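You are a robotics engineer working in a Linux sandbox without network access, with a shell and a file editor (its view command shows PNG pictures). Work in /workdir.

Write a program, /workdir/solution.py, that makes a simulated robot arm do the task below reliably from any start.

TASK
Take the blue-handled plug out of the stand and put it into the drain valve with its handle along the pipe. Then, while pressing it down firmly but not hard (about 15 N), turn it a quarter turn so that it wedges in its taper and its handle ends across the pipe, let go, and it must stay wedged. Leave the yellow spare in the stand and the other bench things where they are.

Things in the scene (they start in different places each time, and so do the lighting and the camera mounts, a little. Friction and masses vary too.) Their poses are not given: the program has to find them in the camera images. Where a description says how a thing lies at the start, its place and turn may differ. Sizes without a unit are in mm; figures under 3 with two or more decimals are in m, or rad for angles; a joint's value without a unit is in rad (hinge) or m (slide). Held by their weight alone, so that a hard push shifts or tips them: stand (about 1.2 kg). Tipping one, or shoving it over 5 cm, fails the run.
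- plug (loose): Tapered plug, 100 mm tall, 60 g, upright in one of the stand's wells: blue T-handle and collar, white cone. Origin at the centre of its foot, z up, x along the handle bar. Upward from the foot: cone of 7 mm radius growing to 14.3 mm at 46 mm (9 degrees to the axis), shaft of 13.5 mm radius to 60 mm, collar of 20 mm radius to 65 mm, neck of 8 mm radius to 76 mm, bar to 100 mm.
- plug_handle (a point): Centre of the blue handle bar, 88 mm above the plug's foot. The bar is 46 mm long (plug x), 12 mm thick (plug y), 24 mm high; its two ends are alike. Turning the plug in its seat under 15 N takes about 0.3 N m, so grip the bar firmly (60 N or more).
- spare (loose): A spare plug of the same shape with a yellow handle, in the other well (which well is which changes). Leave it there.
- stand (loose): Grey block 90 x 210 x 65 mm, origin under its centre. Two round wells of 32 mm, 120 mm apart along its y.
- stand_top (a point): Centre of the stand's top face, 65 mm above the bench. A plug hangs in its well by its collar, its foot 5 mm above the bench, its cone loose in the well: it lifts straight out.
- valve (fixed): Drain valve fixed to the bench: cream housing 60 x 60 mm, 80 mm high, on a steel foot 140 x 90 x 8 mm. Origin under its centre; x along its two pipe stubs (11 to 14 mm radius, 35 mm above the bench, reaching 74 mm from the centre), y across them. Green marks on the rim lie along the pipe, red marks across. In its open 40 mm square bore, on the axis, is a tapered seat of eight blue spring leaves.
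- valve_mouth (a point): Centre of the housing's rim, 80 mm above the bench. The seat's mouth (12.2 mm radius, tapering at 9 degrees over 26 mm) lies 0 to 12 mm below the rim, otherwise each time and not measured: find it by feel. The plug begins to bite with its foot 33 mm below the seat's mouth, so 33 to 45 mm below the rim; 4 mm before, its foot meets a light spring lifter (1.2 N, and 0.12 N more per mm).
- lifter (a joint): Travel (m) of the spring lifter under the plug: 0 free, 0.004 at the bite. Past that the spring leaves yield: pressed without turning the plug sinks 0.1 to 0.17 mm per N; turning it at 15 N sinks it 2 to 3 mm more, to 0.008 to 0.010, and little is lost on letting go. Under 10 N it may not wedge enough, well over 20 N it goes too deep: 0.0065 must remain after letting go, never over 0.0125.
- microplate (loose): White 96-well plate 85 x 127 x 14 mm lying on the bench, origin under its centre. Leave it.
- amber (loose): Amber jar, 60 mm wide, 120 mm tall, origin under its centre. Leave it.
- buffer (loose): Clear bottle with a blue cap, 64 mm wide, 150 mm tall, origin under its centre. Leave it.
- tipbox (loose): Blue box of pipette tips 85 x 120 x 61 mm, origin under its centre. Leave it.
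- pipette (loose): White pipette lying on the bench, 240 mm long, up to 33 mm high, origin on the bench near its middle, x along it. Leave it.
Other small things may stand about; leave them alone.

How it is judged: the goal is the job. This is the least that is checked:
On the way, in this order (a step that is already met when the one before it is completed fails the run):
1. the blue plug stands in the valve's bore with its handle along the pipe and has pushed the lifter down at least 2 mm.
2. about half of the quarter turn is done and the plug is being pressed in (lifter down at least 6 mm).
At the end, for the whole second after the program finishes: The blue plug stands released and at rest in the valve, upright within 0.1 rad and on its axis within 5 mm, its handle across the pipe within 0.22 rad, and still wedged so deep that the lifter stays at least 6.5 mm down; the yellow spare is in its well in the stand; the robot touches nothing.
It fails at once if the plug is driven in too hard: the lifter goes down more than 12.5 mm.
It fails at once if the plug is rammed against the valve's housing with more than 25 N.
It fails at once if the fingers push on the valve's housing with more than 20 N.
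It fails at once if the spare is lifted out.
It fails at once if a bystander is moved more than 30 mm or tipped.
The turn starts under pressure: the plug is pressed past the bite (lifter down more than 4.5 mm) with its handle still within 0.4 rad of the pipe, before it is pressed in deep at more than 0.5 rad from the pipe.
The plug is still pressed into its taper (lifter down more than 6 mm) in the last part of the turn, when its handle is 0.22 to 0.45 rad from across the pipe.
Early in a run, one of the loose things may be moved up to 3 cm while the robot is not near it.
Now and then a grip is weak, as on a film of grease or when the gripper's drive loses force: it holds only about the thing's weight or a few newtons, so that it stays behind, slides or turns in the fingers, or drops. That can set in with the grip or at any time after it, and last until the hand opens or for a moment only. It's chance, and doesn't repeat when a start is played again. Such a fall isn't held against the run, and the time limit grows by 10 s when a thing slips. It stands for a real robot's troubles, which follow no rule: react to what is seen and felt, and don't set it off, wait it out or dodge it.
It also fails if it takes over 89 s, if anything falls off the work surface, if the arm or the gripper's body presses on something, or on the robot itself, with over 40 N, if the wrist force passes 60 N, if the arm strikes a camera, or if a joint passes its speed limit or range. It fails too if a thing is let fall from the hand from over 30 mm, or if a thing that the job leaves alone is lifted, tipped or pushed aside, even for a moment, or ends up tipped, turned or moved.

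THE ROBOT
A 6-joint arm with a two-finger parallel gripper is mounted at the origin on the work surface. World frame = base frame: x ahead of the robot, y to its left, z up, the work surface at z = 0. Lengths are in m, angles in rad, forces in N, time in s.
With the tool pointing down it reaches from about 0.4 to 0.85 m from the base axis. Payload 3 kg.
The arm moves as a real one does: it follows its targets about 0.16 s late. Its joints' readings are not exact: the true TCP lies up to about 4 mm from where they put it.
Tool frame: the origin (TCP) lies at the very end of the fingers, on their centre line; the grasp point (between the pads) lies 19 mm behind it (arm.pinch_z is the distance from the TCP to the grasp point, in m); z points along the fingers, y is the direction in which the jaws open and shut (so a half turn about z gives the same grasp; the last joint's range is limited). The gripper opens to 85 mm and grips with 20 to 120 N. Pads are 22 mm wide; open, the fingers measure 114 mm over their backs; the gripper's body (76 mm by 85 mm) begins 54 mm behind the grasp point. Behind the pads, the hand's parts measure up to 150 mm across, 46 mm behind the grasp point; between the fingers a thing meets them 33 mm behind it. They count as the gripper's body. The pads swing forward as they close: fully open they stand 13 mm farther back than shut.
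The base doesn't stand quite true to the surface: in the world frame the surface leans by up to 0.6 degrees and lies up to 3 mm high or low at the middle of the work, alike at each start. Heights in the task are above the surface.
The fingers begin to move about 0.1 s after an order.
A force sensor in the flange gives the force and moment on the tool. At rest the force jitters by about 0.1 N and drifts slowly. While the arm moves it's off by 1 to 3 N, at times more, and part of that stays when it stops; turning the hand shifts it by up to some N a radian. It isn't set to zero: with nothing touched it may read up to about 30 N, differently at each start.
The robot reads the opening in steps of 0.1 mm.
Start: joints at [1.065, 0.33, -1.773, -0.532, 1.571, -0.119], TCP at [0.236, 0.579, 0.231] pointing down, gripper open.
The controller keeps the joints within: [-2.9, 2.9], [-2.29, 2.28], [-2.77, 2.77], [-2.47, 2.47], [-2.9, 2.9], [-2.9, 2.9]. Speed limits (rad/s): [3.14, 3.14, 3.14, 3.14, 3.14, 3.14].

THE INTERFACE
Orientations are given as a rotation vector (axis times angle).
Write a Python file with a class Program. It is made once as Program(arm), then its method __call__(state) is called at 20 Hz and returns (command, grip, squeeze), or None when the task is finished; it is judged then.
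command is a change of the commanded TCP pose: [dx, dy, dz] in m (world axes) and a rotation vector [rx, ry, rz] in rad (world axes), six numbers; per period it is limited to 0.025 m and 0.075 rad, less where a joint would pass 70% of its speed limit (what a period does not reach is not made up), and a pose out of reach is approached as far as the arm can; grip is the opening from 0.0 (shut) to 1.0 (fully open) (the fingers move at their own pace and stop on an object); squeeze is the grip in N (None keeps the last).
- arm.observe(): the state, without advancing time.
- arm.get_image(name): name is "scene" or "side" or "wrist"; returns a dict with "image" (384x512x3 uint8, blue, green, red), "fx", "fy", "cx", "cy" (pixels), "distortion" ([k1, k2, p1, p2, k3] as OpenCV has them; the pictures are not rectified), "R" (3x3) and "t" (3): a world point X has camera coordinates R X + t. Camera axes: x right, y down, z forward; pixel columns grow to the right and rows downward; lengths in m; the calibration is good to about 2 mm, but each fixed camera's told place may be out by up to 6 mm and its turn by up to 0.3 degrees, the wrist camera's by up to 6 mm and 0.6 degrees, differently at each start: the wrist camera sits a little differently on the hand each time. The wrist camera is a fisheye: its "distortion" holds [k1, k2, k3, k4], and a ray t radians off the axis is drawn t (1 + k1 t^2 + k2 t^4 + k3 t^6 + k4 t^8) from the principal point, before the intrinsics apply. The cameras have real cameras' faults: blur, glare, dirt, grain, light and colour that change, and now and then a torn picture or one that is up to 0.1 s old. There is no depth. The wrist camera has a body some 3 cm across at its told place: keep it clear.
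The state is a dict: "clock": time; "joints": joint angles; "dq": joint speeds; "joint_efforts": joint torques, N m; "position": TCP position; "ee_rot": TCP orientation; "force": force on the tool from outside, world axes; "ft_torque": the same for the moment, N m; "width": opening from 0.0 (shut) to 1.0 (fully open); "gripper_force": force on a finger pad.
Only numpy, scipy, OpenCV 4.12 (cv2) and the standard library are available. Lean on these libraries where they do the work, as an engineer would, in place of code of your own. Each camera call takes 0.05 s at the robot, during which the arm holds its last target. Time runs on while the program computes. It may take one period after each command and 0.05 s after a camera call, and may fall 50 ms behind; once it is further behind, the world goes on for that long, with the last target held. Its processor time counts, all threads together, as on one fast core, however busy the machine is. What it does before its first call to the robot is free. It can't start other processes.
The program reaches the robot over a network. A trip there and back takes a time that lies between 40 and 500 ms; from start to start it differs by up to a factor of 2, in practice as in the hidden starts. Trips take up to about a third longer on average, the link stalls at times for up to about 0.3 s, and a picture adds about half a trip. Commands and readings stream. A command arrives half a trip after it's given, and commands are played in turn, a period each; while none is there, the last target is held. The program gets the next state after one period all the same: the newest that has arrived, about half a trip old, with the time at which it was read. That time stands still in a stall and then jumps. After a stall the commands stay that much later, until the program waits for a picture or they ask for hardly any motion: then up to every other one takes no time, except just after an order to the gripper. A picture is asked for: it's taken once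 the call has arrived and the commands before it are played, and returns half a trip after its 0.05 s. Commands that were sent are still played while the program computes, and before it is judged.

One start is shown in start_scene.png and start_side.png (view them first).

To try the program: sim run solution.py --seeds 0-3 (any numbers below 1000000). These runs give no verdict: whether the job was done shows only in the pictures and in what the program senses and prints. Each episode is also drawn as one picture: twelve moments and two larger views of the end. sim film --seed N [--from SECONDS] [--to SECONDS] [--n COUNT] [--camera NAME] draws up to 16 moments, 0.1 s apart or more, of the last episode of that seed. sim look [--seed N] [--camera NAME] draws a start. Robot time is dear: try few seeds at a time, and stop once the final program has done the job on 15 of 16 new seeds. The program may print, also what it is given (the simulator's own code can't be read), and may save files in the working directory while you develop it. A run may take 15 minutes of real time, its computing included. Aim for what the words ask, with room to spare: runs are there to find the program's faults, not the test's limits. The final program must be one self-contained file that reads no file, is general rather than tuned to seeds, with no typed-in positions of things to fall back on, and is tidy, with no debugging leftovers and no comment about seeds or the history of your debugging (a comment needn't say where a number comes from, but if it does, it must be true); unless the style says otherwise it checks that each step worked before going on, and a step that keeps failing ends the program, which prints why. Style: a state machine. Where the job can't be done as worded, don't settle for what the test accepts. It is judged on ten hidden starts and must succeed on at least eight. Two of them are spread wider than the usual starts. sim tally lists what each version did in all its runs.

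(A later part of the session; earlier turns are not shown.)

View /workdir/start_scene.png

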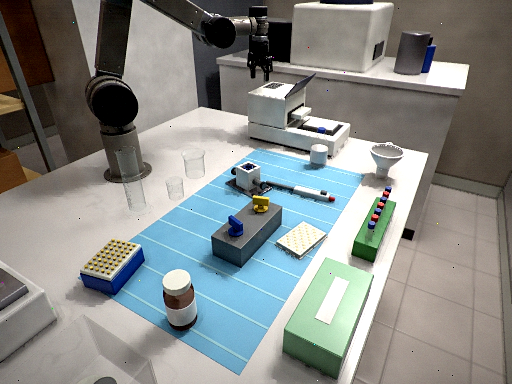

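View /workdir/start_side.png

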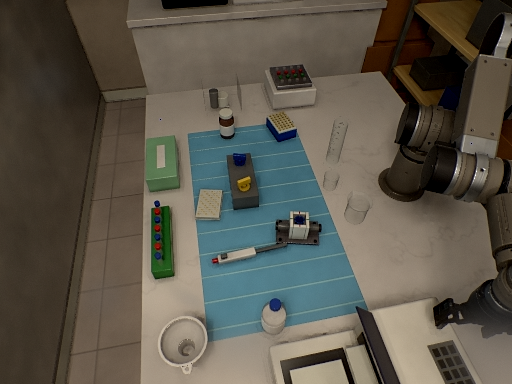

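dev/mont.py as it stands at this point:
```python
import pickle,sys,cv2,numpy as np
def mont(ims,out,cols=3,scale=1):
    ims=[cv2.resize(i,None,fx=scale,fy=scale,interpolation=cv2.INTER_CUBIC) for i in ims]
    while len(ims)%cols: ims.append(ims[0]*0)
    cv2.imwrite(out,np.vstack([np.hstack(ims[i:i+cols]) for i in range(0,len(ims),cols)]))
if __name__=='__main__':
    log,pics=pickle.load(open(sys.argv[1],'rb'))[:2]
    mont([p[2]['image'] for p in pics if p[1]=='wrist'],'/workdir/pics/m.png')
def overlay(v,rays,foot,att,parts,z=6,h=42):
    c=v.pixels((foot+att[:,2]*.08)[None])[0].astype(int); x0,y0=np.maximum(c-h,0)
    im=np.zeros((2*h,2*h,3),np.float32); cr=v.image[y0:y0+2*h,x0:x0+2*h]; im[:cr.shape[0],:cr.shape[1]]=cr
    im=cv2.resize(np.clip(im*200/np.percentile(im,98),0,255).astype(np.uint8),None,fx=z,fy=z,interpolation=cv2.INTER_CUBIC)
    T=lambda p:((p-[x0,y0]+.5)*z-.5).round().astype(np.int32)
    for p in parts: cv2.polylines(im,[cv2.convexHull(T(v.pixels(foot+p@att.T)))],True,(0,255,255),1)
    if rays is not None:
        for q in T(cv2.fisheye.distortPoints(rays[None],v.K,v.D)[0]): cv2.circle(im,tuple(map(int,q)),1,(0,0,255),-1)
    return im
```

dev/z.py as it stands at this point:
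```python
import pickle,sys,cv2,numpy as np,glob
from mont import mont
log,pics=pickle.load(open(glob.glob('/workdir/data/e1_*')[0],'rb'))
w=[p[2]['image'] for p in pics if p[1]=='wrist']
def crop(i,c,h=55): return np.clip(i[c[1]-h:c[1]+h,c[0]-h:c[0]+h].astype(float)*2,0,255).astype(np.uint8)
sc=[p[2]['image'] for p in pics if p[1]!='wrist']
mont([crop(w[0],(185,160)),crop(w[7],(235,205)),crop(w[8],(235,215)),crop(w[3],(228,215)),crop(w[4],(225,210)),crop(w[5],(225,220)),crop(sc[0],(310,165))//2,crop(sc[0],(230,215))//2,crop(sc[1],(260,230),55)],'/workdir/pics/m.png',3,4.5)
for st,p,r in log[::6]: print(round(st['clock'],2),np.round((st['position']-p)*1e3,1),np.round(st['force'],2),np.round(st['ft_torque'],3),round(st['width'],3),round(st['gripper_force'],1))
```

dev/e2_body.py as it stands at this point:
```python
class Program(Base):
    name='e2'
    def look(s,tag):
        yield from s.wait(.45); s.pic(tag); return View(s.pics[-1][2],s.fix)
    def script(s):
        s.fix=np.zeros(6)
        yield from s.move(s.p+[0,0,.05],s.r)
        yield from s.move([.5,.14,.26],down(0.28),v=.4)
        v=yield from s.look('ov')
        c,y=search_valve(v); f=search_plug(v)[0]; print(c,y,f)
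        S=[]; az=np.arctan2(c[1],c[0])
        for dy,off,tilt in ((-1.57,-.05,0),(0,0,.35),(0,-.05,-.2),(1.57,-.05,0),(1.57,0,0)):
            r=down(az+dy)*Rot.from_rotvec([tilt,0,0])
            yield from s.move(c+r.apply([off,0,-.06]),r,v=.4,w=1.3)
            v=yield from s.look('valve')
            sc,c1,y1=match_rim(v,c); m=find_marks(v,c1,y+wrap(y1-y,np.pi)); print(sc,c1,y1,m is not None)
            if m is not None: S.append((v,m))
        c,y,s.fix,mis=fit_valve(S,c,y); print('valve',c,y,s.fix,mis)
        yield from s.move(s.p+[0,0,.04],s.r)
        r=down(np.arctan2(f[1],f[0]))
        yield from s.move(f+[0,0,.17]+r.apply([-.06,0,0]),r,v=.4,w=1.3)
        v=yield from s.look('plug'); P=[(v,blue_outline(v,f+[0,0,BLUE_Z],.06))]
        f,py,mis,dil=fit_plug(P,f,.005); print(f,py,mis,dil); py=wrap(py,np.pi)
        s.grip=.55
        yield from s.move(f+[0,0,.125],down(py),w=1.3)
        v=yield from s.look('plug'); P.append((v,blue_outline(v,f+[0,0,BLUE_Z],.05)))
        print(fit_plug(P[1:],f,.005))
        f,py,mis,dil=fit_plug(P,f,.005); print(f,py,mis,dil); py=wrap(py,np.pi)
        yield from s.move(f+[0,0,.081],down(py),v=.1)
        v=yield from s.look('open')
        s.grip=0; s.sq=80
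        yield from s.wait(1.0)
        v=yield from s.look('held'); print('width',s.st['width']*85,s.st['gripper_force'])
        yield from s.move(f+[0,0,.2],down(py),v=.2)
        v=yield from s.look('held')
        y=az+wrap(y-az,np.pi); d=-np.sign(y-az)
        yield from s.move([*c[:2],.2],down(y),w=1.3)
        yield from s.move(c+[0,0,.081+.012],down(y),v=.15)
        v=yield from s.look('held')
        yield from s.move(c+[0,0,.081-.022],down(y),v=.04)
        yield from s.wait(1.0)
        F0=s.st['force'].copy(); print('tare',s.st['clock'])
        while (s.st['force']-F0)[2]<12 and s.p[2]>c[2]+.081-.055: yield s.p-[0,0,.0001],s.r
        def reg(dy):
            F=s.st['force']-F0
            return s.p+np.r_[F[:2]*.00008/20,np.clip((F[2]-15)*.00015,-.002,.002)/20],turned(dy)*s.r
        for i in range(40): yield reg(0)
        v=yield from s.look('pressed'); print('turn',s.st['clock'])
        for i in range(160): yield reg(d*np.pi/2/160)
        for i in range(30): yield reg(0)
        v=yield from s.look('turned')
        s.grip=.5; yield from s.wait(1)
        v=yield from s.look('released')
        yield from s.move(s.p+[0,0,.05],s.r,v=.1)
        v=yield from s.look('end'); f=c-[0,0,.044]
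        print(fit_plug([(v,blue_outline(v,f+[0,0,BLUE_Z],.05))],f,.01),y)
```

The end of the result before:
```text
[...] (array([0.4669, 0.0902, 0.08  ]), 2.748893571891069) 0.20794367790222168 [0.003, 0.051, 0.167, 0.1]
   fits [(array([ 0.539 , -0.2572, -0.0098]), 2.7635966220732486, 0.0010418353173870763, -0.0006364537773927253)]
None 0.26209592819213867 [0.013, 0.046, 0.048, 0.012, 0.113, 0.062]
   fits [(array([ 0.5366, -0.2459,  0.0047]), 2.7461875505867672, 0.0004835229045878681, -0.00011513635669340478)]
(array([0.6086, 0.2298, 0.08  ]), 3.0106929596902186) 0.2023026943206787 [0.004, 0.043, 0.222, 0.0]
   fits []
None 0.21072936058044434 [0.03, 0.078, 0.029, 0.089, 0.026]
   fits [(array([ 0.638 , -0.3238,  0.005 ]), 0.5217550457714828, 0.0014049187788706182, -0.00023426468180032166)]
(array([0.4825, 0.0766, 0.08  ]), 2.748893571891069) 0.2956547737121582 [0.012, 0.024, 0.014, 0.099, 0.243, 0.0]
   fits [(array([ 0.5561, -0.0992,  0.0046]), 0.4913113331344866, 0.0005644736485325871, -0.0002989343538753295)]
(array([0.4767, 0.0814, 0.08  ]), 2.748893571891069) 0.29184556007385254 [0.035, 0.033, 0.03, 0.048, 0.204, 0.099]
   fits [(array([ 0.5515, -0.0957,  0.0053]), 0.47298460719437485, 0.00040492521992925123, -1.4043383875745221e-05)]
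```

```bash
cd /workdir/dev; sed -i 's/    print(.   fits.,fits)/    fits = [f for f in fits if abs(f[0][2] - FOOT_IN_STAND) < 0.015 and abs(f[3]) < 0.002]/' vis.py; cat vis.py base.py e2_body.py > e2.py; cd ..; sim run dev/e2.py --seeds 6; python3 - <<'E'
import sys; sys.path.insert(0,'dev')
from mont import *; import glob
log,pics=pickle.load(open(sorted(glob.glob('data/e2_*'))[-1],'rb'))
mont([p[2]['image'][90:330,110:370] for p in pics],'pics/m.png',5,1.55)
E
```

View /workdir/pics/m.png

```text
seed 6: ran (4.41 s, 0.06 s of it while the program computed)
  peaks (forces smoothed over 0.04 s; joint_speed as a share of its limit): {'wrist_N': 1.73, 'joint_speed': 0.24}
  printed:
    Traceback (most recent call last):
      File "/workdir/dev/e2.py", line 258, in __call__
        try: p,r=next(s.g)
                 ~~~~^^^^^
      File "/workdir/dev/e2.py", line 285, in script
        c,y=search_valve(v); f=search_plug(v)[0]; print(c,y,f)
                               ~~~~~~~~~~~~~~^^^
    TypeError: 'NoneType' object is not subscriptable
seed 6 drawn, picture: /workdir/pics/film_10_6.png
1 run
```

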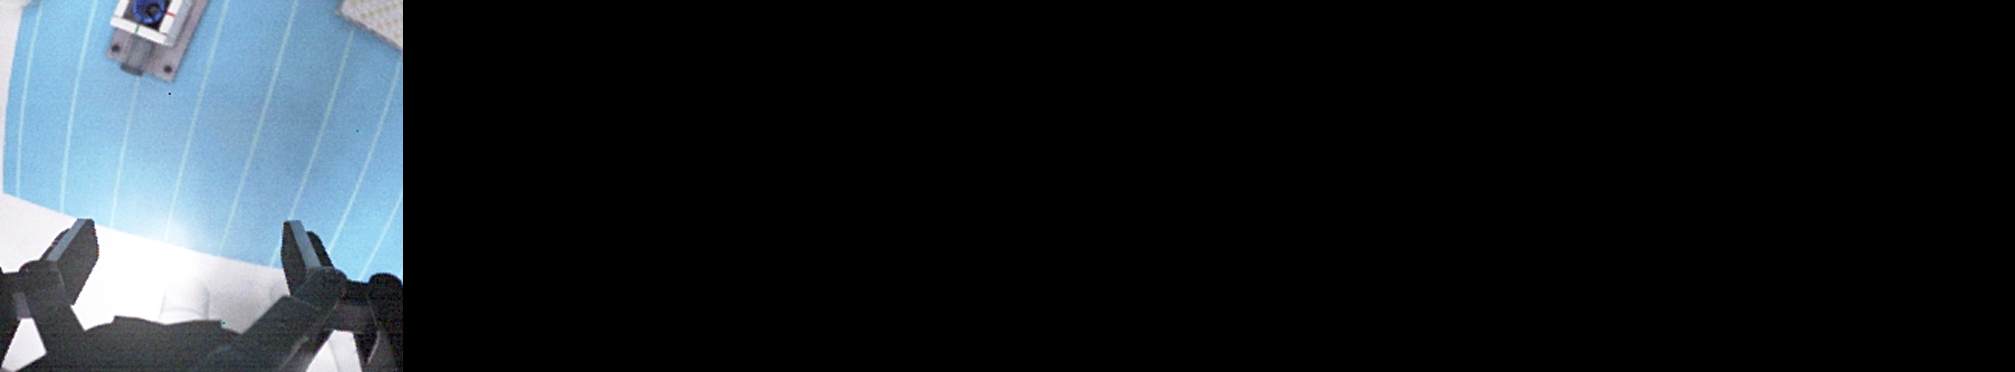

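```bash
cd /workdir/dev; rm ../data/e2_*; python3 - <<'E'
s=open('e2_body.py').read()
s=s.replace("f=search_plug(v)[0]; print(c,y,f)","print(c,y)")
s=s.replace("""        r=down(np.arctan2(f[1],f[0]))
""","""        yield from s.move([.51,-.1,.26],down(-0.2),v=.4)
        v=yield from s.look('ov'); f=search_plug(v)[0]; print(f)
        r=down(np.arctan2(f[1],f[0]))
""")
open('e2_body.py','w').write(s)
E
cat vis.py base.py e2_body.py > e2.py; cd ..; sim run dev/e2.py --seeds 6; python3 - <<'E'
import sys; sys.path.insert(0,'dev')
from mont import *; import glob
log,pics=pickle.load(open(sorted(glob.glob('data/e2_*'))[-1],'rb'))
mont([p[2]['image'][90:330,110:370] for p in pics],'pics/m.png',5,1.55)
E
```

View /workdir/pics/m.png

```text
seed 6: ran (57.08 s, 0.35 s of it while the program computed)
  peaks (forces smoothed over 0.04 s; joint_speed as a share of its limit): {'wrist_N': 15.59, 'joint_speed': 0.46}
  printed:
    [0.60827119 0.23016801 0.08      ] 3.0106929596902186
    0.18105988 [0.61027119 0.23016801 0.08      ] 3.0106929596902186 False
    0.13768648 [0.60827119 0.22616801 0.08      ] 3.0106929596902186 True
    0.12531304 [0.60827119 0.22816801 0.08      ] 3.0106929596902186 True
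    0.1637439 [0.61227119 0.22616801 0.08      ] 3.0106929596902186 True
    0.27082342 [0.61227119 0.22416801 0.08      ] 3.0106929596902186 True
    valve [0.61092397 0.22811144 0.08091812] 2.9927526602028265 [ 0.00120594  0.00461569 -0.0092667  -0.00020263  0.00358482 -0.00385768] 1.5246100867108945
    [ 0.63739891 -0.32198902  0.00446809]
    [ 0.63765668 -0.32461202  0.00486309] 0.5168296447787462 0.0004938468739668414 -0.00035114317275077576
    (array([ 0.63701373, -0.32402818,  0.00393484]), np.float64(0.5119808335189021), np.float64(0.0005637979924792396), np.float64(-0.0005721205110608918))
    [ 0.6375041  -0.32423569  0.00493902] 0.4952508135234001 0.0005766475009789963 -0.0005368761153146515
    width 9.80884074941452 80.86482524871826
    tare 31.8917
    turn 41.95
    (array([0.61233212, 0.23240373, 0.04681187]), np.float64(1.4071013884934978), np.float64(0.0007234099996184984), np.float64(-0.0011196177701860823)) -0.14883999338696613
seed 6 drawn, picture: /workdir/pics/film_11_6.png
1 run
```

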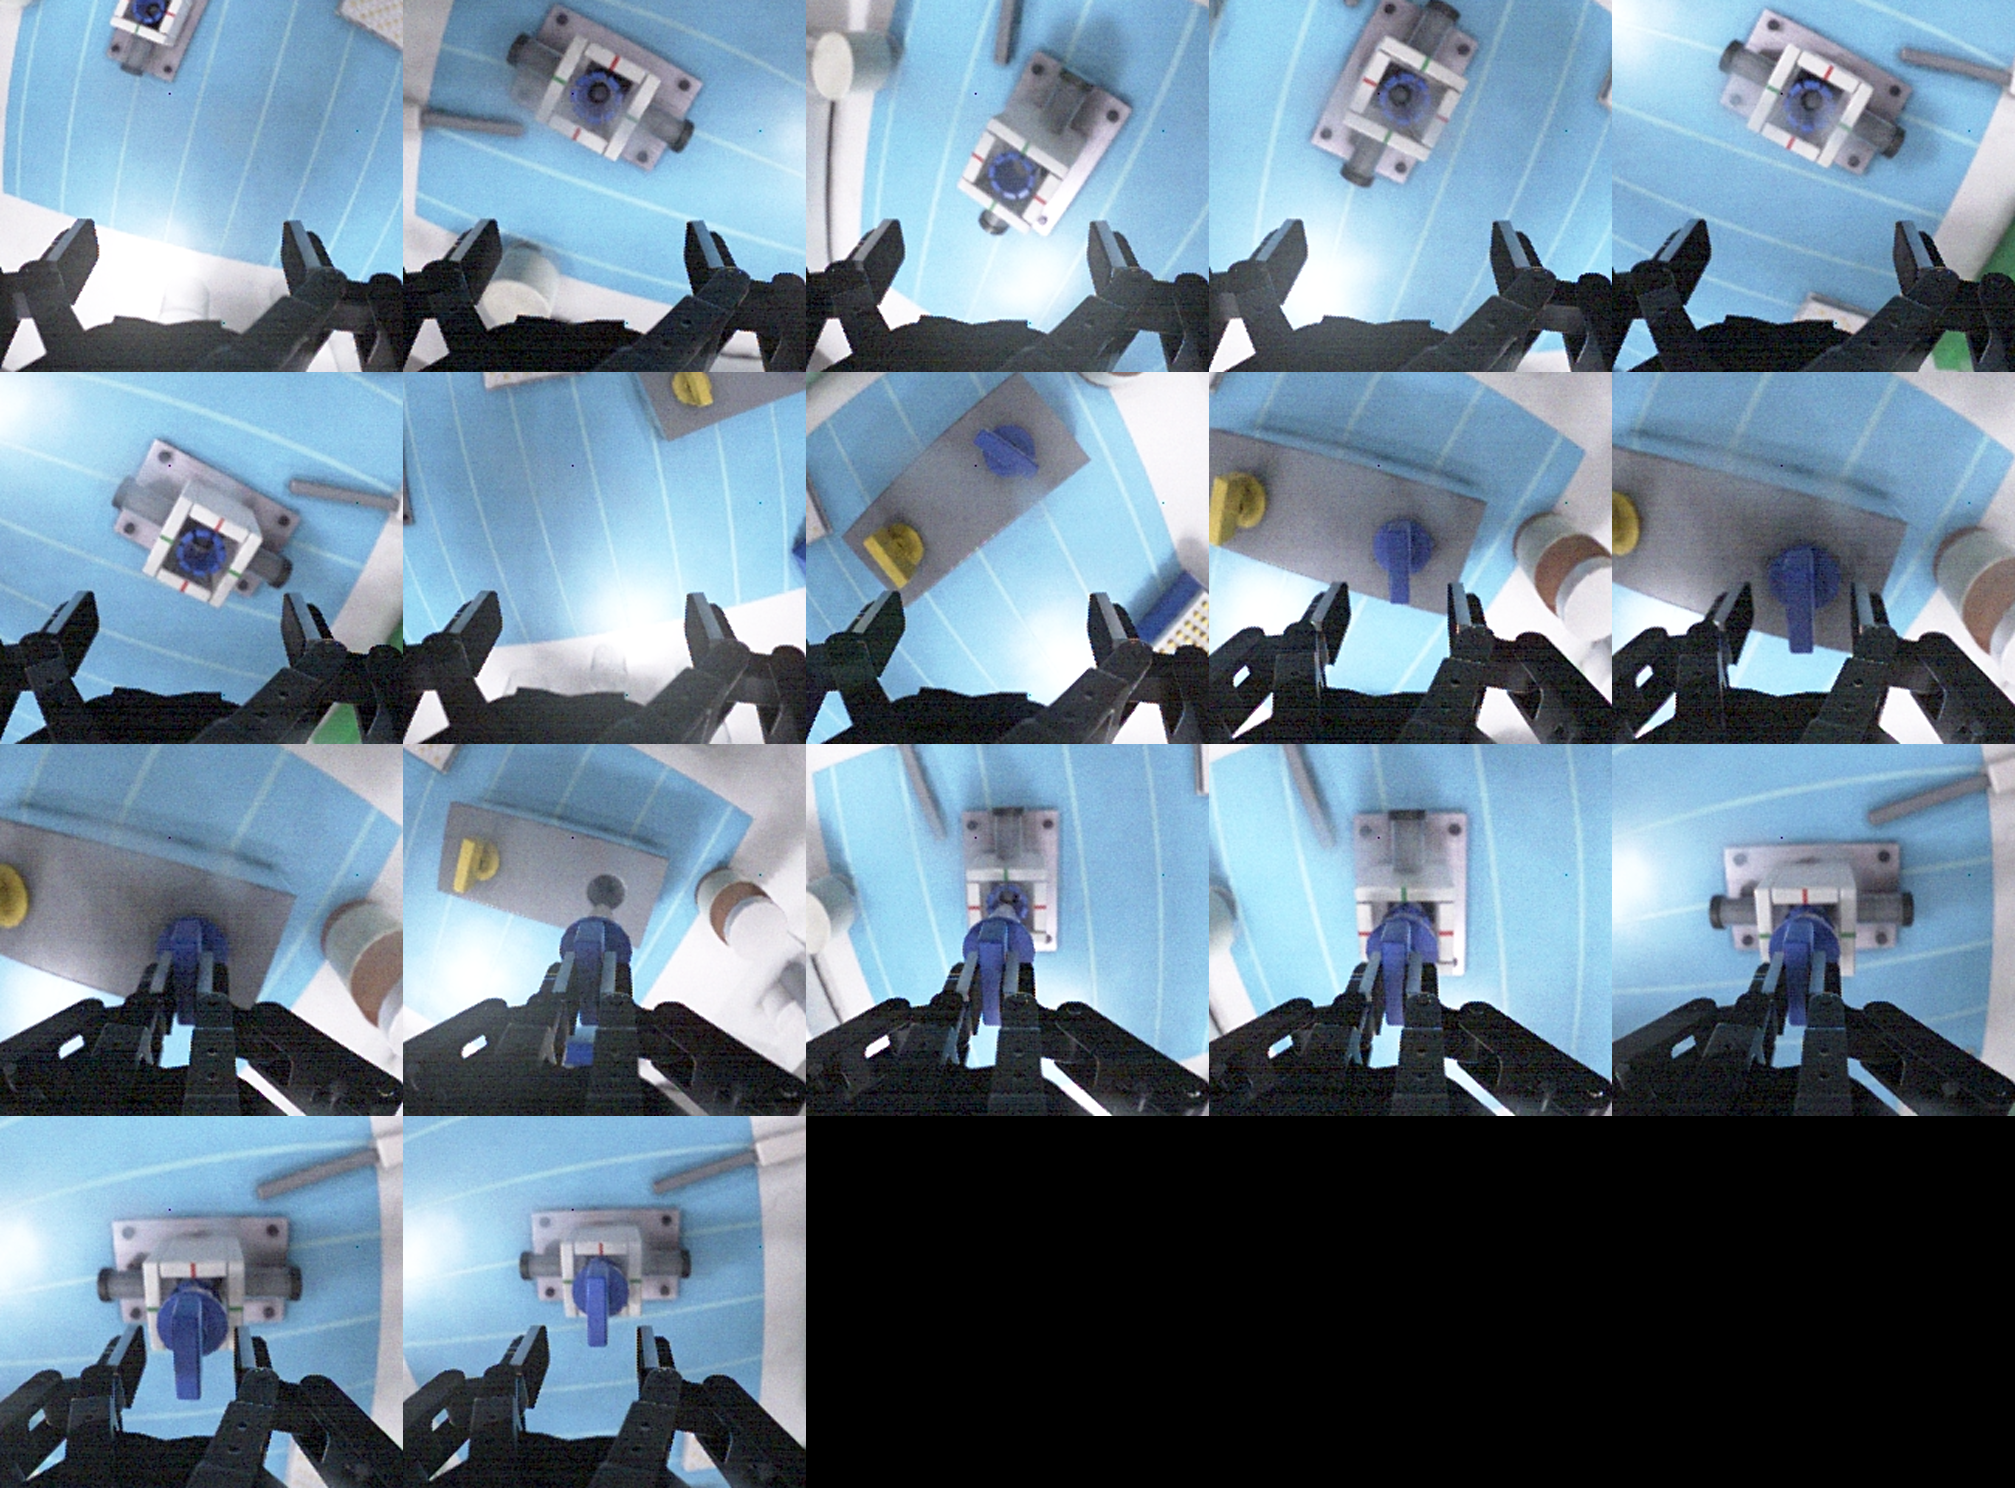

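```bash
cd /workdir/dev; cat > l1.py <<'E'
import pickle,glob,sys,numpy as np
from scipy.spatial.transform import Rotation as Rot
np.set_printoptions(precision=2,suppress=True,linewidth=170,floatmode='fixed',sign=' ')
log,pics=pickle.load(open(sorted(glob.glob('/workdir/data/e2_*'))[-1],'rb'))
st0=[l for l in log if l[0]['clock']>=31.89][0][0]
for st,p,r in log[::5]:
    if st['clock']>22:
        R=Rot.from_rotvec(st['ee_rot']).as_matrix()
        print('%.2f'%st['clock'],(p-st0['position'])*1e3,(st['position']-st0['position'])*1e3,'%.2f'%np.arctan2(R[1,0],R[0,0]),st['force']-st0['force'],st['ft_torque']-st0['ft_torque'],'%.1f %.0f'%(st['width']*85,st['gripper_force']))
E
python3 l1.py
```

```text
22.02 [  26.39 -552.54  -54.54] [  26.58 -552.60  -53.09] 0.50 [ 0.42  2.61  0.35] [ 0.06 -0.06  0.10] 46.8 0
22.51 [  26.39 -552.54  -54.54] [  26.50 -552.60  -53.91] 0.49 [-0.24  2.63  0.63] [ 0.06 -0.05  0.08] 46.8 0
22.77 [  26.39 -552.54  -54.54] [  26.51 -552.56  -53.94] 0.49 [-0.27  2.79  0.46] [ 0.08 -0.04  0.09] 28.6 0
23.02 [  26.39 -552.54  -54.54] [  26.98 -552.18  -53.66] 0.50 [-0.59  1.02  5.66] [-0.22  0.08  0.09] 9.8 81
23.26 [  26.39 -552.54  -54.54] [  27.01 -552.10  -53.64] 0.50 [-0.51  0.66  5.77] [-0.23  0.11  0.09] 9.8 81
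23.52 [  26.39 -552.54  -54.54] [  27.01 -552.09  -53.68] 0.50 [-0.74  0.63  5.63] [-0.23  0.10  0.11] 9.8 81
23.77 [  26.39 -552.54  -54.54] [  27.02 -552.11  -53.67] 0.50 [-0.65  0.67  5.60] [-0.22  0.10  0.09] 9.8 81
24.26 [  26.39 -552.54  -45.73] [  26.99 -552.14  -53.65] 0.50 [-0.52  0.74  5.56] [-0.23  0.10  0.11] 9.8 81
24.52 [  26.39 -552.54   -4.92] [  25.64 -550.83  -51.10] 0.50 [ 0.37  2.33 -1.56] [ 0.07 -0.06  0.12] 9.8 80
24.76 [  26.39 -552.54   42.01] [  24.42 -550.08  -16.15] 0.50 [-0.47  1.88 -0.86] [ 0.07 -0.04  0.09] 9.8 80
25.01 [  26.39 -552.54   64.46] [  24.97 -550.41   30.04] 0.50 [-0.58  2.11 -0.42] [ 0.06 -0.04  0.09] 9.8 80
25.27 [  26.39 -552.54   64.46] [  25.78 -550.97   58.64] 0.50 [ 0.56  2.30  0.34] [ 0.08 -0.07  0.09] 9.8 80
25.73 [  26.36 -552.02   64.45] [  26.77 -551.62   64.56] 0.50 [ 0.40  2.69 -0.72] [ 0.08 -0.05  0.10] 9.8 80
25.98 [  25.54 -534.87   64.30] [  26.93 -551.70   65.64] 0.49 [ 0.05  2.20 -0.63] [ 0.08 -0.04  0.10] 9.8 80
26.23 [  23.72 -496.98   63.96] [  26.20 -539.10   65.91] 0.48 [ 0.75  2.37 -0.09] [ 0.08 -0.06  0.09] 9.8 80
26.48 [  21.12 -443.04   63.48] [  24.87 -513.79   64.92] 0.45 [-0.66  1.37 -0.08] [ 0.02 -0.03  0.06] 9.8 80
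26.73 [  17.98 -377.77   62.89] [  22.87 -466.59   64.60] 0.39 [ 0.70  1.73 -0.38] [ 0.02 -0.04  0.05] 9.8 80
26.98 [  14.52 -305.90   62.25] [  20.01 -403.63   64.06] 0.32 [ 0.22  1.51 -0.62] [ 0.05 -0.06  0.08] 9.8 80
27.23 [  10.97 -232.15   61.59] [  16.75 -334.10   63.48] 0.24 [ 0.03  0.22  0.08] [ 0.02 -0.05  0.03] 9.8 80
27.48 [   7.56 -161.23   60.96] [  13.23 -260.80   62.87] 0.16 [ 0.87  0.71 -0.79] [ 0.03 -0.07  0.07] 9.8 80
27.73 [  4.51 -97.85  60.39] [   9.62 -188.49   62.38] 0.07 [-0.65  0.34 -0.81] [ 0.03 -0.03  0.02] 9.8 80
27.98 [  2.05 -46.74  59.93] [   3.90 -123.99   63.21] -0.00 [ 0.76 -1.20  0.31] [ 0.03 -0.04  0.04] 9.8 80
28.23 [  0.41 -12.61  59.63] [  2.26 -65.57  64.65] -0.07 [ 0.08  0.25 -1.05] [ 0.04  0.01  0.02] 9.8 80
28.49 [-0.19 -0.19 59.52] [ -0.06 -23.10  64.30] -0.12 [ 1.01  0.87  0.02] [ 0.05 -0.04  0.01] 9.8 80
28.73 [-0.19 -0.19 41.69] [-0.53 -3.02 62.27] -0.14 [ 0.30  0.27 -1.13] [ 0.02 -0.03  0.02] 9.8 80
28.99 [-0.19 -0.19 33.44] [  1.76   0.37  52.73] -0.15 [ 0.30 -0.08  1.14] [ 0.01 -0.07  0.00] 9.8 80
29.23 [-0.19 -0.19 33.44] [  0.59   0.08  36.16] -0.15 [ 0.72 -0.21 -0.56] [ 0.00 -0.04  0.02] 9.8 80
29.76 [-0.19 -0.19 32.18] [ 0.06 -0.02 34.08] -0.15 [ 1.02 -0.00 -0.13] [ 0.00 -0.04  0.01] 9.8 80
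30.00 [-0.19 -0.19 25.76] [ 0.02 -0.01 32.90] -0.15 [ 0.48  0.45  0.43] [ 0.03 -0.04 -0.00] 9.8 80
30.25 [-0.19 -0.19 16.44] [ 0.01 -0.00 27.10] -0.15 [ 0.35 -0.12  0.07] [-0.01 -0.03  0.02] 9.8 80
30.50 [-0.19 -0.19  7.11] [-0.00 -0.03 18.30] -0.15 [ 0.61 -0.35  0.20] [ 0.01  0.00  0.01] 9.8 80
30.75 [-0.19 -0.19  0.69] [-0.02 -0.02  9.04] -0.15 [ 0.65 -0.03 -0.19] [-0.02 -0.03  0.01] 9.8 80
31.00 [-0.19 -0.19 -0.56] [-0.02 -0.00  2.16] -0.15 [ 0.50  0.37 -0.15] [ 0.02 -0.01 -0.00] 9.8 80
31.25 [-0.19 -0.19 -0.56] [ 0.02 -0.01  0.23] -0.15 [ 0.04  0.25  0.01] [ 0.00 -0.00  0.03] 9.8 80
31.50 [-0.19 -0.19 -0.56] [ 0.02  0.01  0.04] -0.15 [ 0.10  0.27  0.08] [ 0.01 -0.01  0.01] 9.8 80
31.75 [-0.19 -0.19 -0.56] [-0.00  0.01  0.01] -0.15 [-0.06  0.16  0.04] [ 0.00 -0.03 -0.00] 9.8 80
32.00 [-0.19 -0.19 -0.76] [ 0.01 -0.02 -0.01] -0.15 [-0.01  0.16 -0.05] [ 0.01  0.00 -0.02] 9.8 80
32.25 [-0.19 -0.19 -1.26] [ 0.01  0.01  0.02] -0.15 [-0.07  0.14  0.09] [-0.01  0.00  0.01] 9.8 80
32.50 [-0.19 -0.19 -1.76] [ 0.23  0.05 -0.52] -0.15 [ 0.29  0.30  0.12] [ 0.01 -0.01 -0.01] 9.8 80
32.75 [-0.19 -0.19 -2.26] [-0.20 -0.05 -1.41] -0.15 [ 0.42  0.12  0.30] [-0.01 -0.02 -0.02] 9.8 80
32.99 [-0.19 -0.19 -2.76] [-0.03 -0.01 -1.67] -0.15 [ 0.47  0.28 -0.11] [ 0.01 -0.02  0.00] 9.8 80
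33.25 [-0.19 -0.19 -3.26] [ 0.16  0.03 -1.97] -0.15 [ 0.14  0.31 -0.09] [ 0.01 -0.02  0.00] 9.8 80
33.50 [-0.19 -0.19 -3.76] [-0.27 -0.05 -2.93] -0.15 [ 0.70  0.14  0.34] [-0.01 -0.03  0.02] 9.8 80
33.75 [-0.19 -0.19 -4.26] [-0.10 -0.03 -3.24] -0.15 [ 0.70  0.15  0.31] [-0.01 -0.01  0.01] 9.8 80
34.00 [-0.19 -0.19 -4.76] [ 0.09  0.02 -3.54] -0.15 [ 0.61 -0.01  0.89] [-0.02 -0.02  0.01] 9.8 80
34.25 [-0.19 -0.19 -5.26] [ 0.24  0.08 -3.86] -0.15 [ 1.13 -0.25  0.12] [-0.01 -0.05  0.01] 9.8 80
34.50 [-0.19 -0.19 -5.76] [-0.13 -0.06 -4.78] -0.15 [ 1.18 -0.09  0.44] [-0.06 -0.12  0.01] 9.8 80
34.75 [-0.19 -0.19 -6.26] [-0.05 -0.00 -5.16] -0.15 [ 0.94  0.21  0.24] [-0.03 -0.11  0.00] 9.8 80
35.00 [-0.19 -0.19 -6.76] [-0.00  0.00 -5.59] -0.15 [ 0.70 -0.12  0.01] [-0.05 -0.13  0.01] 9.8 80
35.25 [-0.19 -0.19 -7.26] [ 0.04 -0.03 -6.09] -0.15 [ 1.08 -0.13  0.24] [-0.08 -0.17 -0.00] 9.8 80
35.50 [-0.19 -0.19 -7.76] [ 0.04 -0.02 -6.57] -0.15 [ 1.34  0.19  0.24] [-0.11 -0.24 -0.01] 9.8 80
35.75 [-0.19 -0.19 -8.26] [ 0.02  0.00 -7.10] -0.15 [ 1.61 -0.40  0.38] [-0.15 -0.29 -0.00] 9.8 80
36.00 [-0.19 -0.19 -8.76] [ 0.06 -0.04 -7.57] -0.15 [ 1.63 -0.45  0.56] [-0.20 -0.36  0.00] 9.8 80
36.25 [-0.19 -0.19 -9.26] [ 0.05 -0.01 -8.08] -0.15 [ 2.02 -0.77  1.05] [-0.23 -0.44  0.01] 9.8 80
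36.50 [-0.19 -0.19 -9.76] [ 0.05 -0.02 -8.55] -0.15 [ 2.30 -0.84  1.08] [-0.31 -0.51 -0.01] 9.8 80
36.75 [ -0.19  -0.19 -10.26] [ 0.10 -0.07 -9.01] -0.15 [ 2.88 -1.01  2.36] [-0.30 -0.51  0.02] 9.8 80
37.01 [ -0.19  -0.19 -10.76] [ 0.13 -0.13 -9.53] -0.15 [ 2.98 -1.09  2.92] [-0.26 -0.61  0.00] 9.8 80
37.25 [ -0.19  -0.19 -11.26] [  0.14  -0.19 -10.03] -0.15 [ 3.32 -1.03  2.76] [-0.23 -0.69  0.01] 9.8 80
37.51 [ -0.19  -0.19 -11.76] [  0.18  -0.25 -10.54] -0.15 [ 3.39 -1.19  3.21] [-0.20 -0.76  0.01] 9.8 81
37.75 [ -0.19  -0.19 -12.26] [  0.20  -0.28 -11.02] -0.15 [ 3.85 -1.56  3.57] [-0.31 -0.84  0.03] 9.8 81
38.00 [ -0.19  -0.19 -12.76] [  0.20  -0.31 -11.50] -0.15 [ 4.53 -1.71  4.21] [-0.39 -0.94  0.02] 9.8 81
38.25 [ -0.19  -0.19 -13.26] [  0.20  -0.27 -12.00] -0.15 [ 4.79 -1.94  4.45] [-0.47 -1.07  0.01] 9.8 81
38.49 [ -0.19  -0.19 -13.76] [  0.15   0.01 -12.33] -0.15 [ 5.26 -3.26  6.16] [-0.82 -1.18  0.02] 9.8 81
38.75 [ -0.19  -0.19 -14.26] [  0.22  -0.04 -12.80] -0.15 [ 5.44 -3.81  6.83] [-0.86 -1.17  0.03] 9.8 81
39.00 [ -0.19  -0.19 -14.76] [  0.32  -0.01 -13.13] -0.15 [ 4.46 -3.66  8.46] [-0.92 -1.01  0.00] 9.8 81
39.24 [ -0.19  -0.19 -15.26] [  0.39  -0.01 -13.48] -0.15 [ 3.91 -4.13  9.98] [-0.98 -0.85  0.00] 9.8 81
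39.51 [ -0.19  -0.19 -15.76] [  0.57   0.05 -13.71] -0.15 [ 2.99 -4.55 12.08] [-1.07 -0.65  0.02] 9.8 82
39.74 [ -0.14  -0.29 -15.84] [  0.69   0.02 -13.97] -0.15 [ 1.97 -5.17 13.79] [-1.14 -0.43  0.00] 9.8 82
40.00 [ -0.10  -0.39 -15.88] [  0.74   0.01 -14.07] -0.15 [ 1.61 -5.28 14.74] [-1.19 -0.35  0.00] 9.8 82
40.25 [ -0.07  -0.50 -15.89] [  0.74   0.03 -14.11] -0.15 [ 1.61 -5.17 14.75] [-1.19 -0.32 -0.00] 9.8 82
40.50 [ -0.04  -0.60 -15.90] [  0.76   0.04 -14.09] -0.15 [ 1.58 -5.21 14.83] [-1.18 -0.33  0.01] 9.8 82
40.75 [ -0.01  -0.70 -15.91] [  0.75   0.03 -14.10] -0.15 [ 1.52 -5.07 14.69] [-1.19 -0.31  0.01] 9.8 82
41.00 [  0.02  -0.81 -15.91] [  0.73   0.04 -14.13] -0.15 [ 1.64 -5.21 14.70] [-1.18 -0.33 -0.00] 9.8 82
41.25 [  0.06  -0.91 -15.92] [  0.76   0.02 -14.12] -0.15 [ 1.62 -5.22 14.86] [-1.18 -0.32  0.01] 9.8 82
41.48 [  0.09  -1.01 -15.93] [  0.73   0.04 -14.12] -0.15 [ 1.62 -5.23 14.70] [-1.17 -0.31 -0.01] 9.8 82
41.73 [  0.09  -1.01 -15.93] [  0.75   0.01 -14.12] -0.15 [ 1.50 -5.16 14.76] [-1.19 -0.33 -0.01] 9.8 82
42.27 [  0.10  -1.03 -15.93] [  0.73   0.02 -14.13] -0.15 [ 1.61 -5.23 14.76] [-1.18 -0.32  0.01] 9.8 82
42.52 [  0.13  -1.14 -15.94] [  0.72   0.05 -14.15] -0.14 [ 2.31 -4.48 12.44] [-1.08 -0.44 -0.06] 9.8 82
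42.77 [  0.20  -1.22 -16.15] [  0.69   0.06 -14.19] -0.10 [ 3.95 -2.79  6.84] [-0.79 -0.63 -0.08] 9.8 81
43.00 [  0.27  -1.28 -16.42] [  0.67   0.06 -14.39] -0.06 [ 3.80 -2.79 14.61] [-0.73 -0.69 -0.05] 9.8 82
43.27 [  0.33  -1.33 -16.50] [  0.82   0.06 -14.65] -0.00 [ 2.66 -2.76 12.80] [-0.76 -0.44 -0.07] 9.8 82
43.52 [  0.39  -1.39 -16.60] [  0.82   0.10 -14.79] 0.05 [ 3.35 -2.15 11.63] [-0.62 -0.51 -0.10] 9.8 82
43.77 [  0.46  -1.42 -16.73] [  0.82   0.11 -14.95] 0.10 [ 3.16 -1.17 11.79] [-0.50 -0.50 -0.09] 9.8 82
44.02 [  0.53  -1.44 -16.85] [  0.85   0.12 -15.00] 0.12 [ 3.14 -1.57 12.09] [-0.48 -0.52 -0.08] 9.8 82
44.27 [  0.59  -1.46 -16.96] [  0.87   0.15 -15.11] 0.17 [ 3.59 -0.41 11.76] [-0.33 -0.48 -0.09] 9.8 82
44.52 [  0.65  -1.47 -17.07] [  0.89   0.12 -15.26] 0.22 [  2.38   0.08  12.50] [-0.27 -0.42 -0.11] 9.8 82
44.77 [  0.70  -1.46 -17.15] [  0.90   0.13 -15.40] 0.27 [  2.73   0.29  13.17] [-0.18 -0.37 -0.09] 9.8 82
45.02 [  0.75  -1.45 -17.22] [  0.93   0.16 -15.49] 0.31 [  2.41   1.17  13.54] [-0.07 -0.34 -0.10] 9.8 82
45.27 [  0.80  -1.42 -17.27] [  0.90   0.16 -15.65] 0.36 [  2.46   1.39  13.64] [ 0.06 -0.32 -0.09] 9.8 82
45.52 [  0.84  -1.39 -17.32] [  0.92   0.19 -15.71] 0.41 [  1.79   2.51  14.13] [ 0.18 -0.28 -0.12] 9.8 82
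45.76 [  0.88  -1.33 -17.35] [  0.88   0.17 -15.85] 0.46 [  1.58   3.29  14.17] [ 0.30 -0.26 -0.09] 9.8 82
46.01 [  0.91  -1.26 -17.38] [  0.92   0.19 -15.88] 0.51 [  1.34   3.55  14.71] [ 0.41 -0.25 -0.09] 9.8 82
46.27 [  0.93  -1.18 -17.41] [  0.87   0.21 -15.99] 0.56 [  1.52   4.02  14.34] [ 0.54 -0.23 -0.08] 9.8 82
46.52 [  0.96  -1.09 -17.42] [  0.82   0.29 -16.07] 0.61 [  1.02   4.19  14.39] [ 0.58 -0.26 -0.08] 9.8 82
46.76 [  0.98  -1.00 -17.44] [  0.82   0.30 -16.13] 0.66 [  1.40   4.15  14.68] [ 0.57 -0.31 -0.07] 9.8 82
47.02 [  1.01  -0.91 -17.45] [  0.73   0.36 -16.27] 0.71 [  1.60   4.32  14.58] [ 0.59 -0.32 -0.07] 9.8 82
47.26 [  1.04  -0.82 -17.47] [  0.72   0.39 -16.32] 0.75 [  1.41   4.77  14.66] [ 0.62 -0.34 -0.05] 9.8 82
47.52 [  1.07  -0.72 -17.47] [  0.69   0.44 -16.39] 0.81 [  0.93   5.51  15.39] [ 0.66 -0.33 -0.03] 9.8 82
47.77 [  1.09  -0.61 -17.44] [  0.69   0.44 -16.46] 0.85 [  0.89   5.83  15.71] [ 0.76 -0.25 -0.02] 9.8 82
47.93 [  1.11  -0.49 -17.42] [  0.65   0.42 -16.56] 0.89 [  0.71   5.78  15.78] [ 0.77 -0.23 -0.03] 9.8 82
48.27 [  1.12  -0.37 -17.39] [  0.61   0.45 -16.65] 0.95 [-0.22  6.84 15.53] [ 0.93 -0.14 -0.02] 9.8 82
48.52 [  1.11  -0.22 -17.38] [  0.59   0.47 -16.68] 0.99 [-0.77  7.92 15.32] [ 1.02 -0.05 -0.02] 9.8 82
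48.77 [  1.10  -0.07 -17.39] [  0.59   0.47 -16.73] 1.04 [-1.15  7.39 14.74] [ 1.06 -0.00 -0.01] 9.8 82
49.02 [  1.08   0.08 -17.41] [  0.60   0.44 -16.77] 1.09 [-0.98  8.20 14.37] [ 1.17  0.09  0.02] 9.8 82
49.27 [  1.04   0.24 -17.42] [  0.54   0.48 -16.84] 1.14 [-2.04  8.46 14.83] [ 1.19  0.20  0.03] 9.8 82
49.51 [  1.00   0.42 -17.42] [  0.55   0.46 -16.89] 1.19 [-2.68  8.38 15.50] [ 1.23  0.28  0.01] 9.8 82
49.77 [  0.98   0.54 -17.42] [  0.42   0.83 -16.89] 1.24 [-0.85  4.98 14.83] [ 0.45 -0.24  0.05] 9.8 82
50.02 [  0.96   0.63 -17.44] [  0.36   0.90 -16.97] 1.29 [-0.70  4.28 14.56] [ 0.32 -0.19  0.06] 9.8 82
50.27 [  0.94   0.72 -17.46] [  0.32   0.95 -17.00] 1.33 [-0.67  4.84 14.47] [ 0.28 -0.13  0.12] 9.8 82
50.52 [  0.93   0.81 -17.48] [  0.29   1.03 -17.01] 1.38 [-1.13  4.20 14.89] [ 0.20 -0.05  0.12] 9.8 82
50.77 [  0.90   0.88 -17.47] [  0.25   1.08 -17.09] 1.41 [-1.27  3.06 15.63] [ 0.04 -0.06  0.16] 9.8 82
51.02 [  0.88   0.94 -17.45] [  0.23   1.08 -17.11] 1.42 [-1.40  2.61 15.66] [-0.00 -0.04  0.15] 9.8 82
51.27 [  0.85   1.00 -17.42] [  0.25   1.10 -17.06] 1.42 [-1.45  2.66 15.66] [ 0.01 -0.03  0.17] 9.8 82
51.52 [  0.82   1.05 -17.40] [  0.25   1.10 -17.09] 1.42 [-1.49  3.02 15.52] [ 0.00 -0.04  0.17] 9.8 82
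51.77 [  0.79   1.10 -17.39] [  0.26   1.10 -17.05] 1.42 [-1.58  2.96 15.49] [ 0.00 -0.01  0.16] 9.8 82
52.02 [  0.79   1.10 -17.39] [  0.25   1.10 -17.06] 1.42 [-1.65  2.96 15.55] [-0.01 -0.06  0.16] 9.8 82
52.52 [  0.79   1.10 -17.39] [  0.27   1.09 -17.09] 1.42 [-1.52  2.56 15.42] [ 0.01 -0.03  0.16] 9.8 82
52.76 [  0.79   1.10 -17.39] [ -0.03   1.08 -17.91] 1.42 [-2.38  4.56  0.01] [ 0.15 -0.01  0.40] 26.9 0
53.02 [  0.79   1.10 -17.39] [ -0.13   1.41 -18.00] 1.42 [-2.29  4.92  0.00] [ 0.16 -0.01  0.40] 42.5 0
53.27 [  0.79   1.10 -17.39] [ -0.58   1.59 -18.43] 1.42 [-2.14  4.40  0.04] [ 0.14  0.00  0.40] 42.5 0
53.52 [  0.79   1.10 -17.39] [  0.40   1.95 -17.40] 1.42 [-2.32  4.56  0.99] [ 0.12 -0.03  0.39] 42.5 0
53.77 [  0.79   1.10 -17.39] [  0.53   2.03 -17.27] 1.42 [-2.42  4.33  1.07] [ 0.12 -0.02  0.39] 42.5 0
54.27 [  0.79   1.10 -12.78] [  0.58   2.03 -17.21] 1.42 [-2.13  4.50  1.08] [ 0.13 -0.02  0.38] 42.5 0
54.52 [ 0.79  1.10  7.61] [ -0.48   1.72 -17.90] 1.42 [-2.46  4.53 -0.49] [ 0.13 -0.01  0.39] 42.5 0
54.77 [  0.79   1.10  28.00] [ 0.43  2.00  2.89] 1.42 [-2.62  3.92  0.30] [ 0.13  0.00  0.39] 42.5 0
55.01 [  0.79   1.10  32.61] [  0.73   2.05  23.97] 1.42 [-2.83  4.30  0.70] [ 0.14  0.02  0.40] 42.5 0
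55.27 [  0.79   1.10  32.61] [  0.96   1.21  32.69] 1.42 [-1.84  4.06 -0.27] [ 0.15 -0.02  0.39] 42.5 0
```

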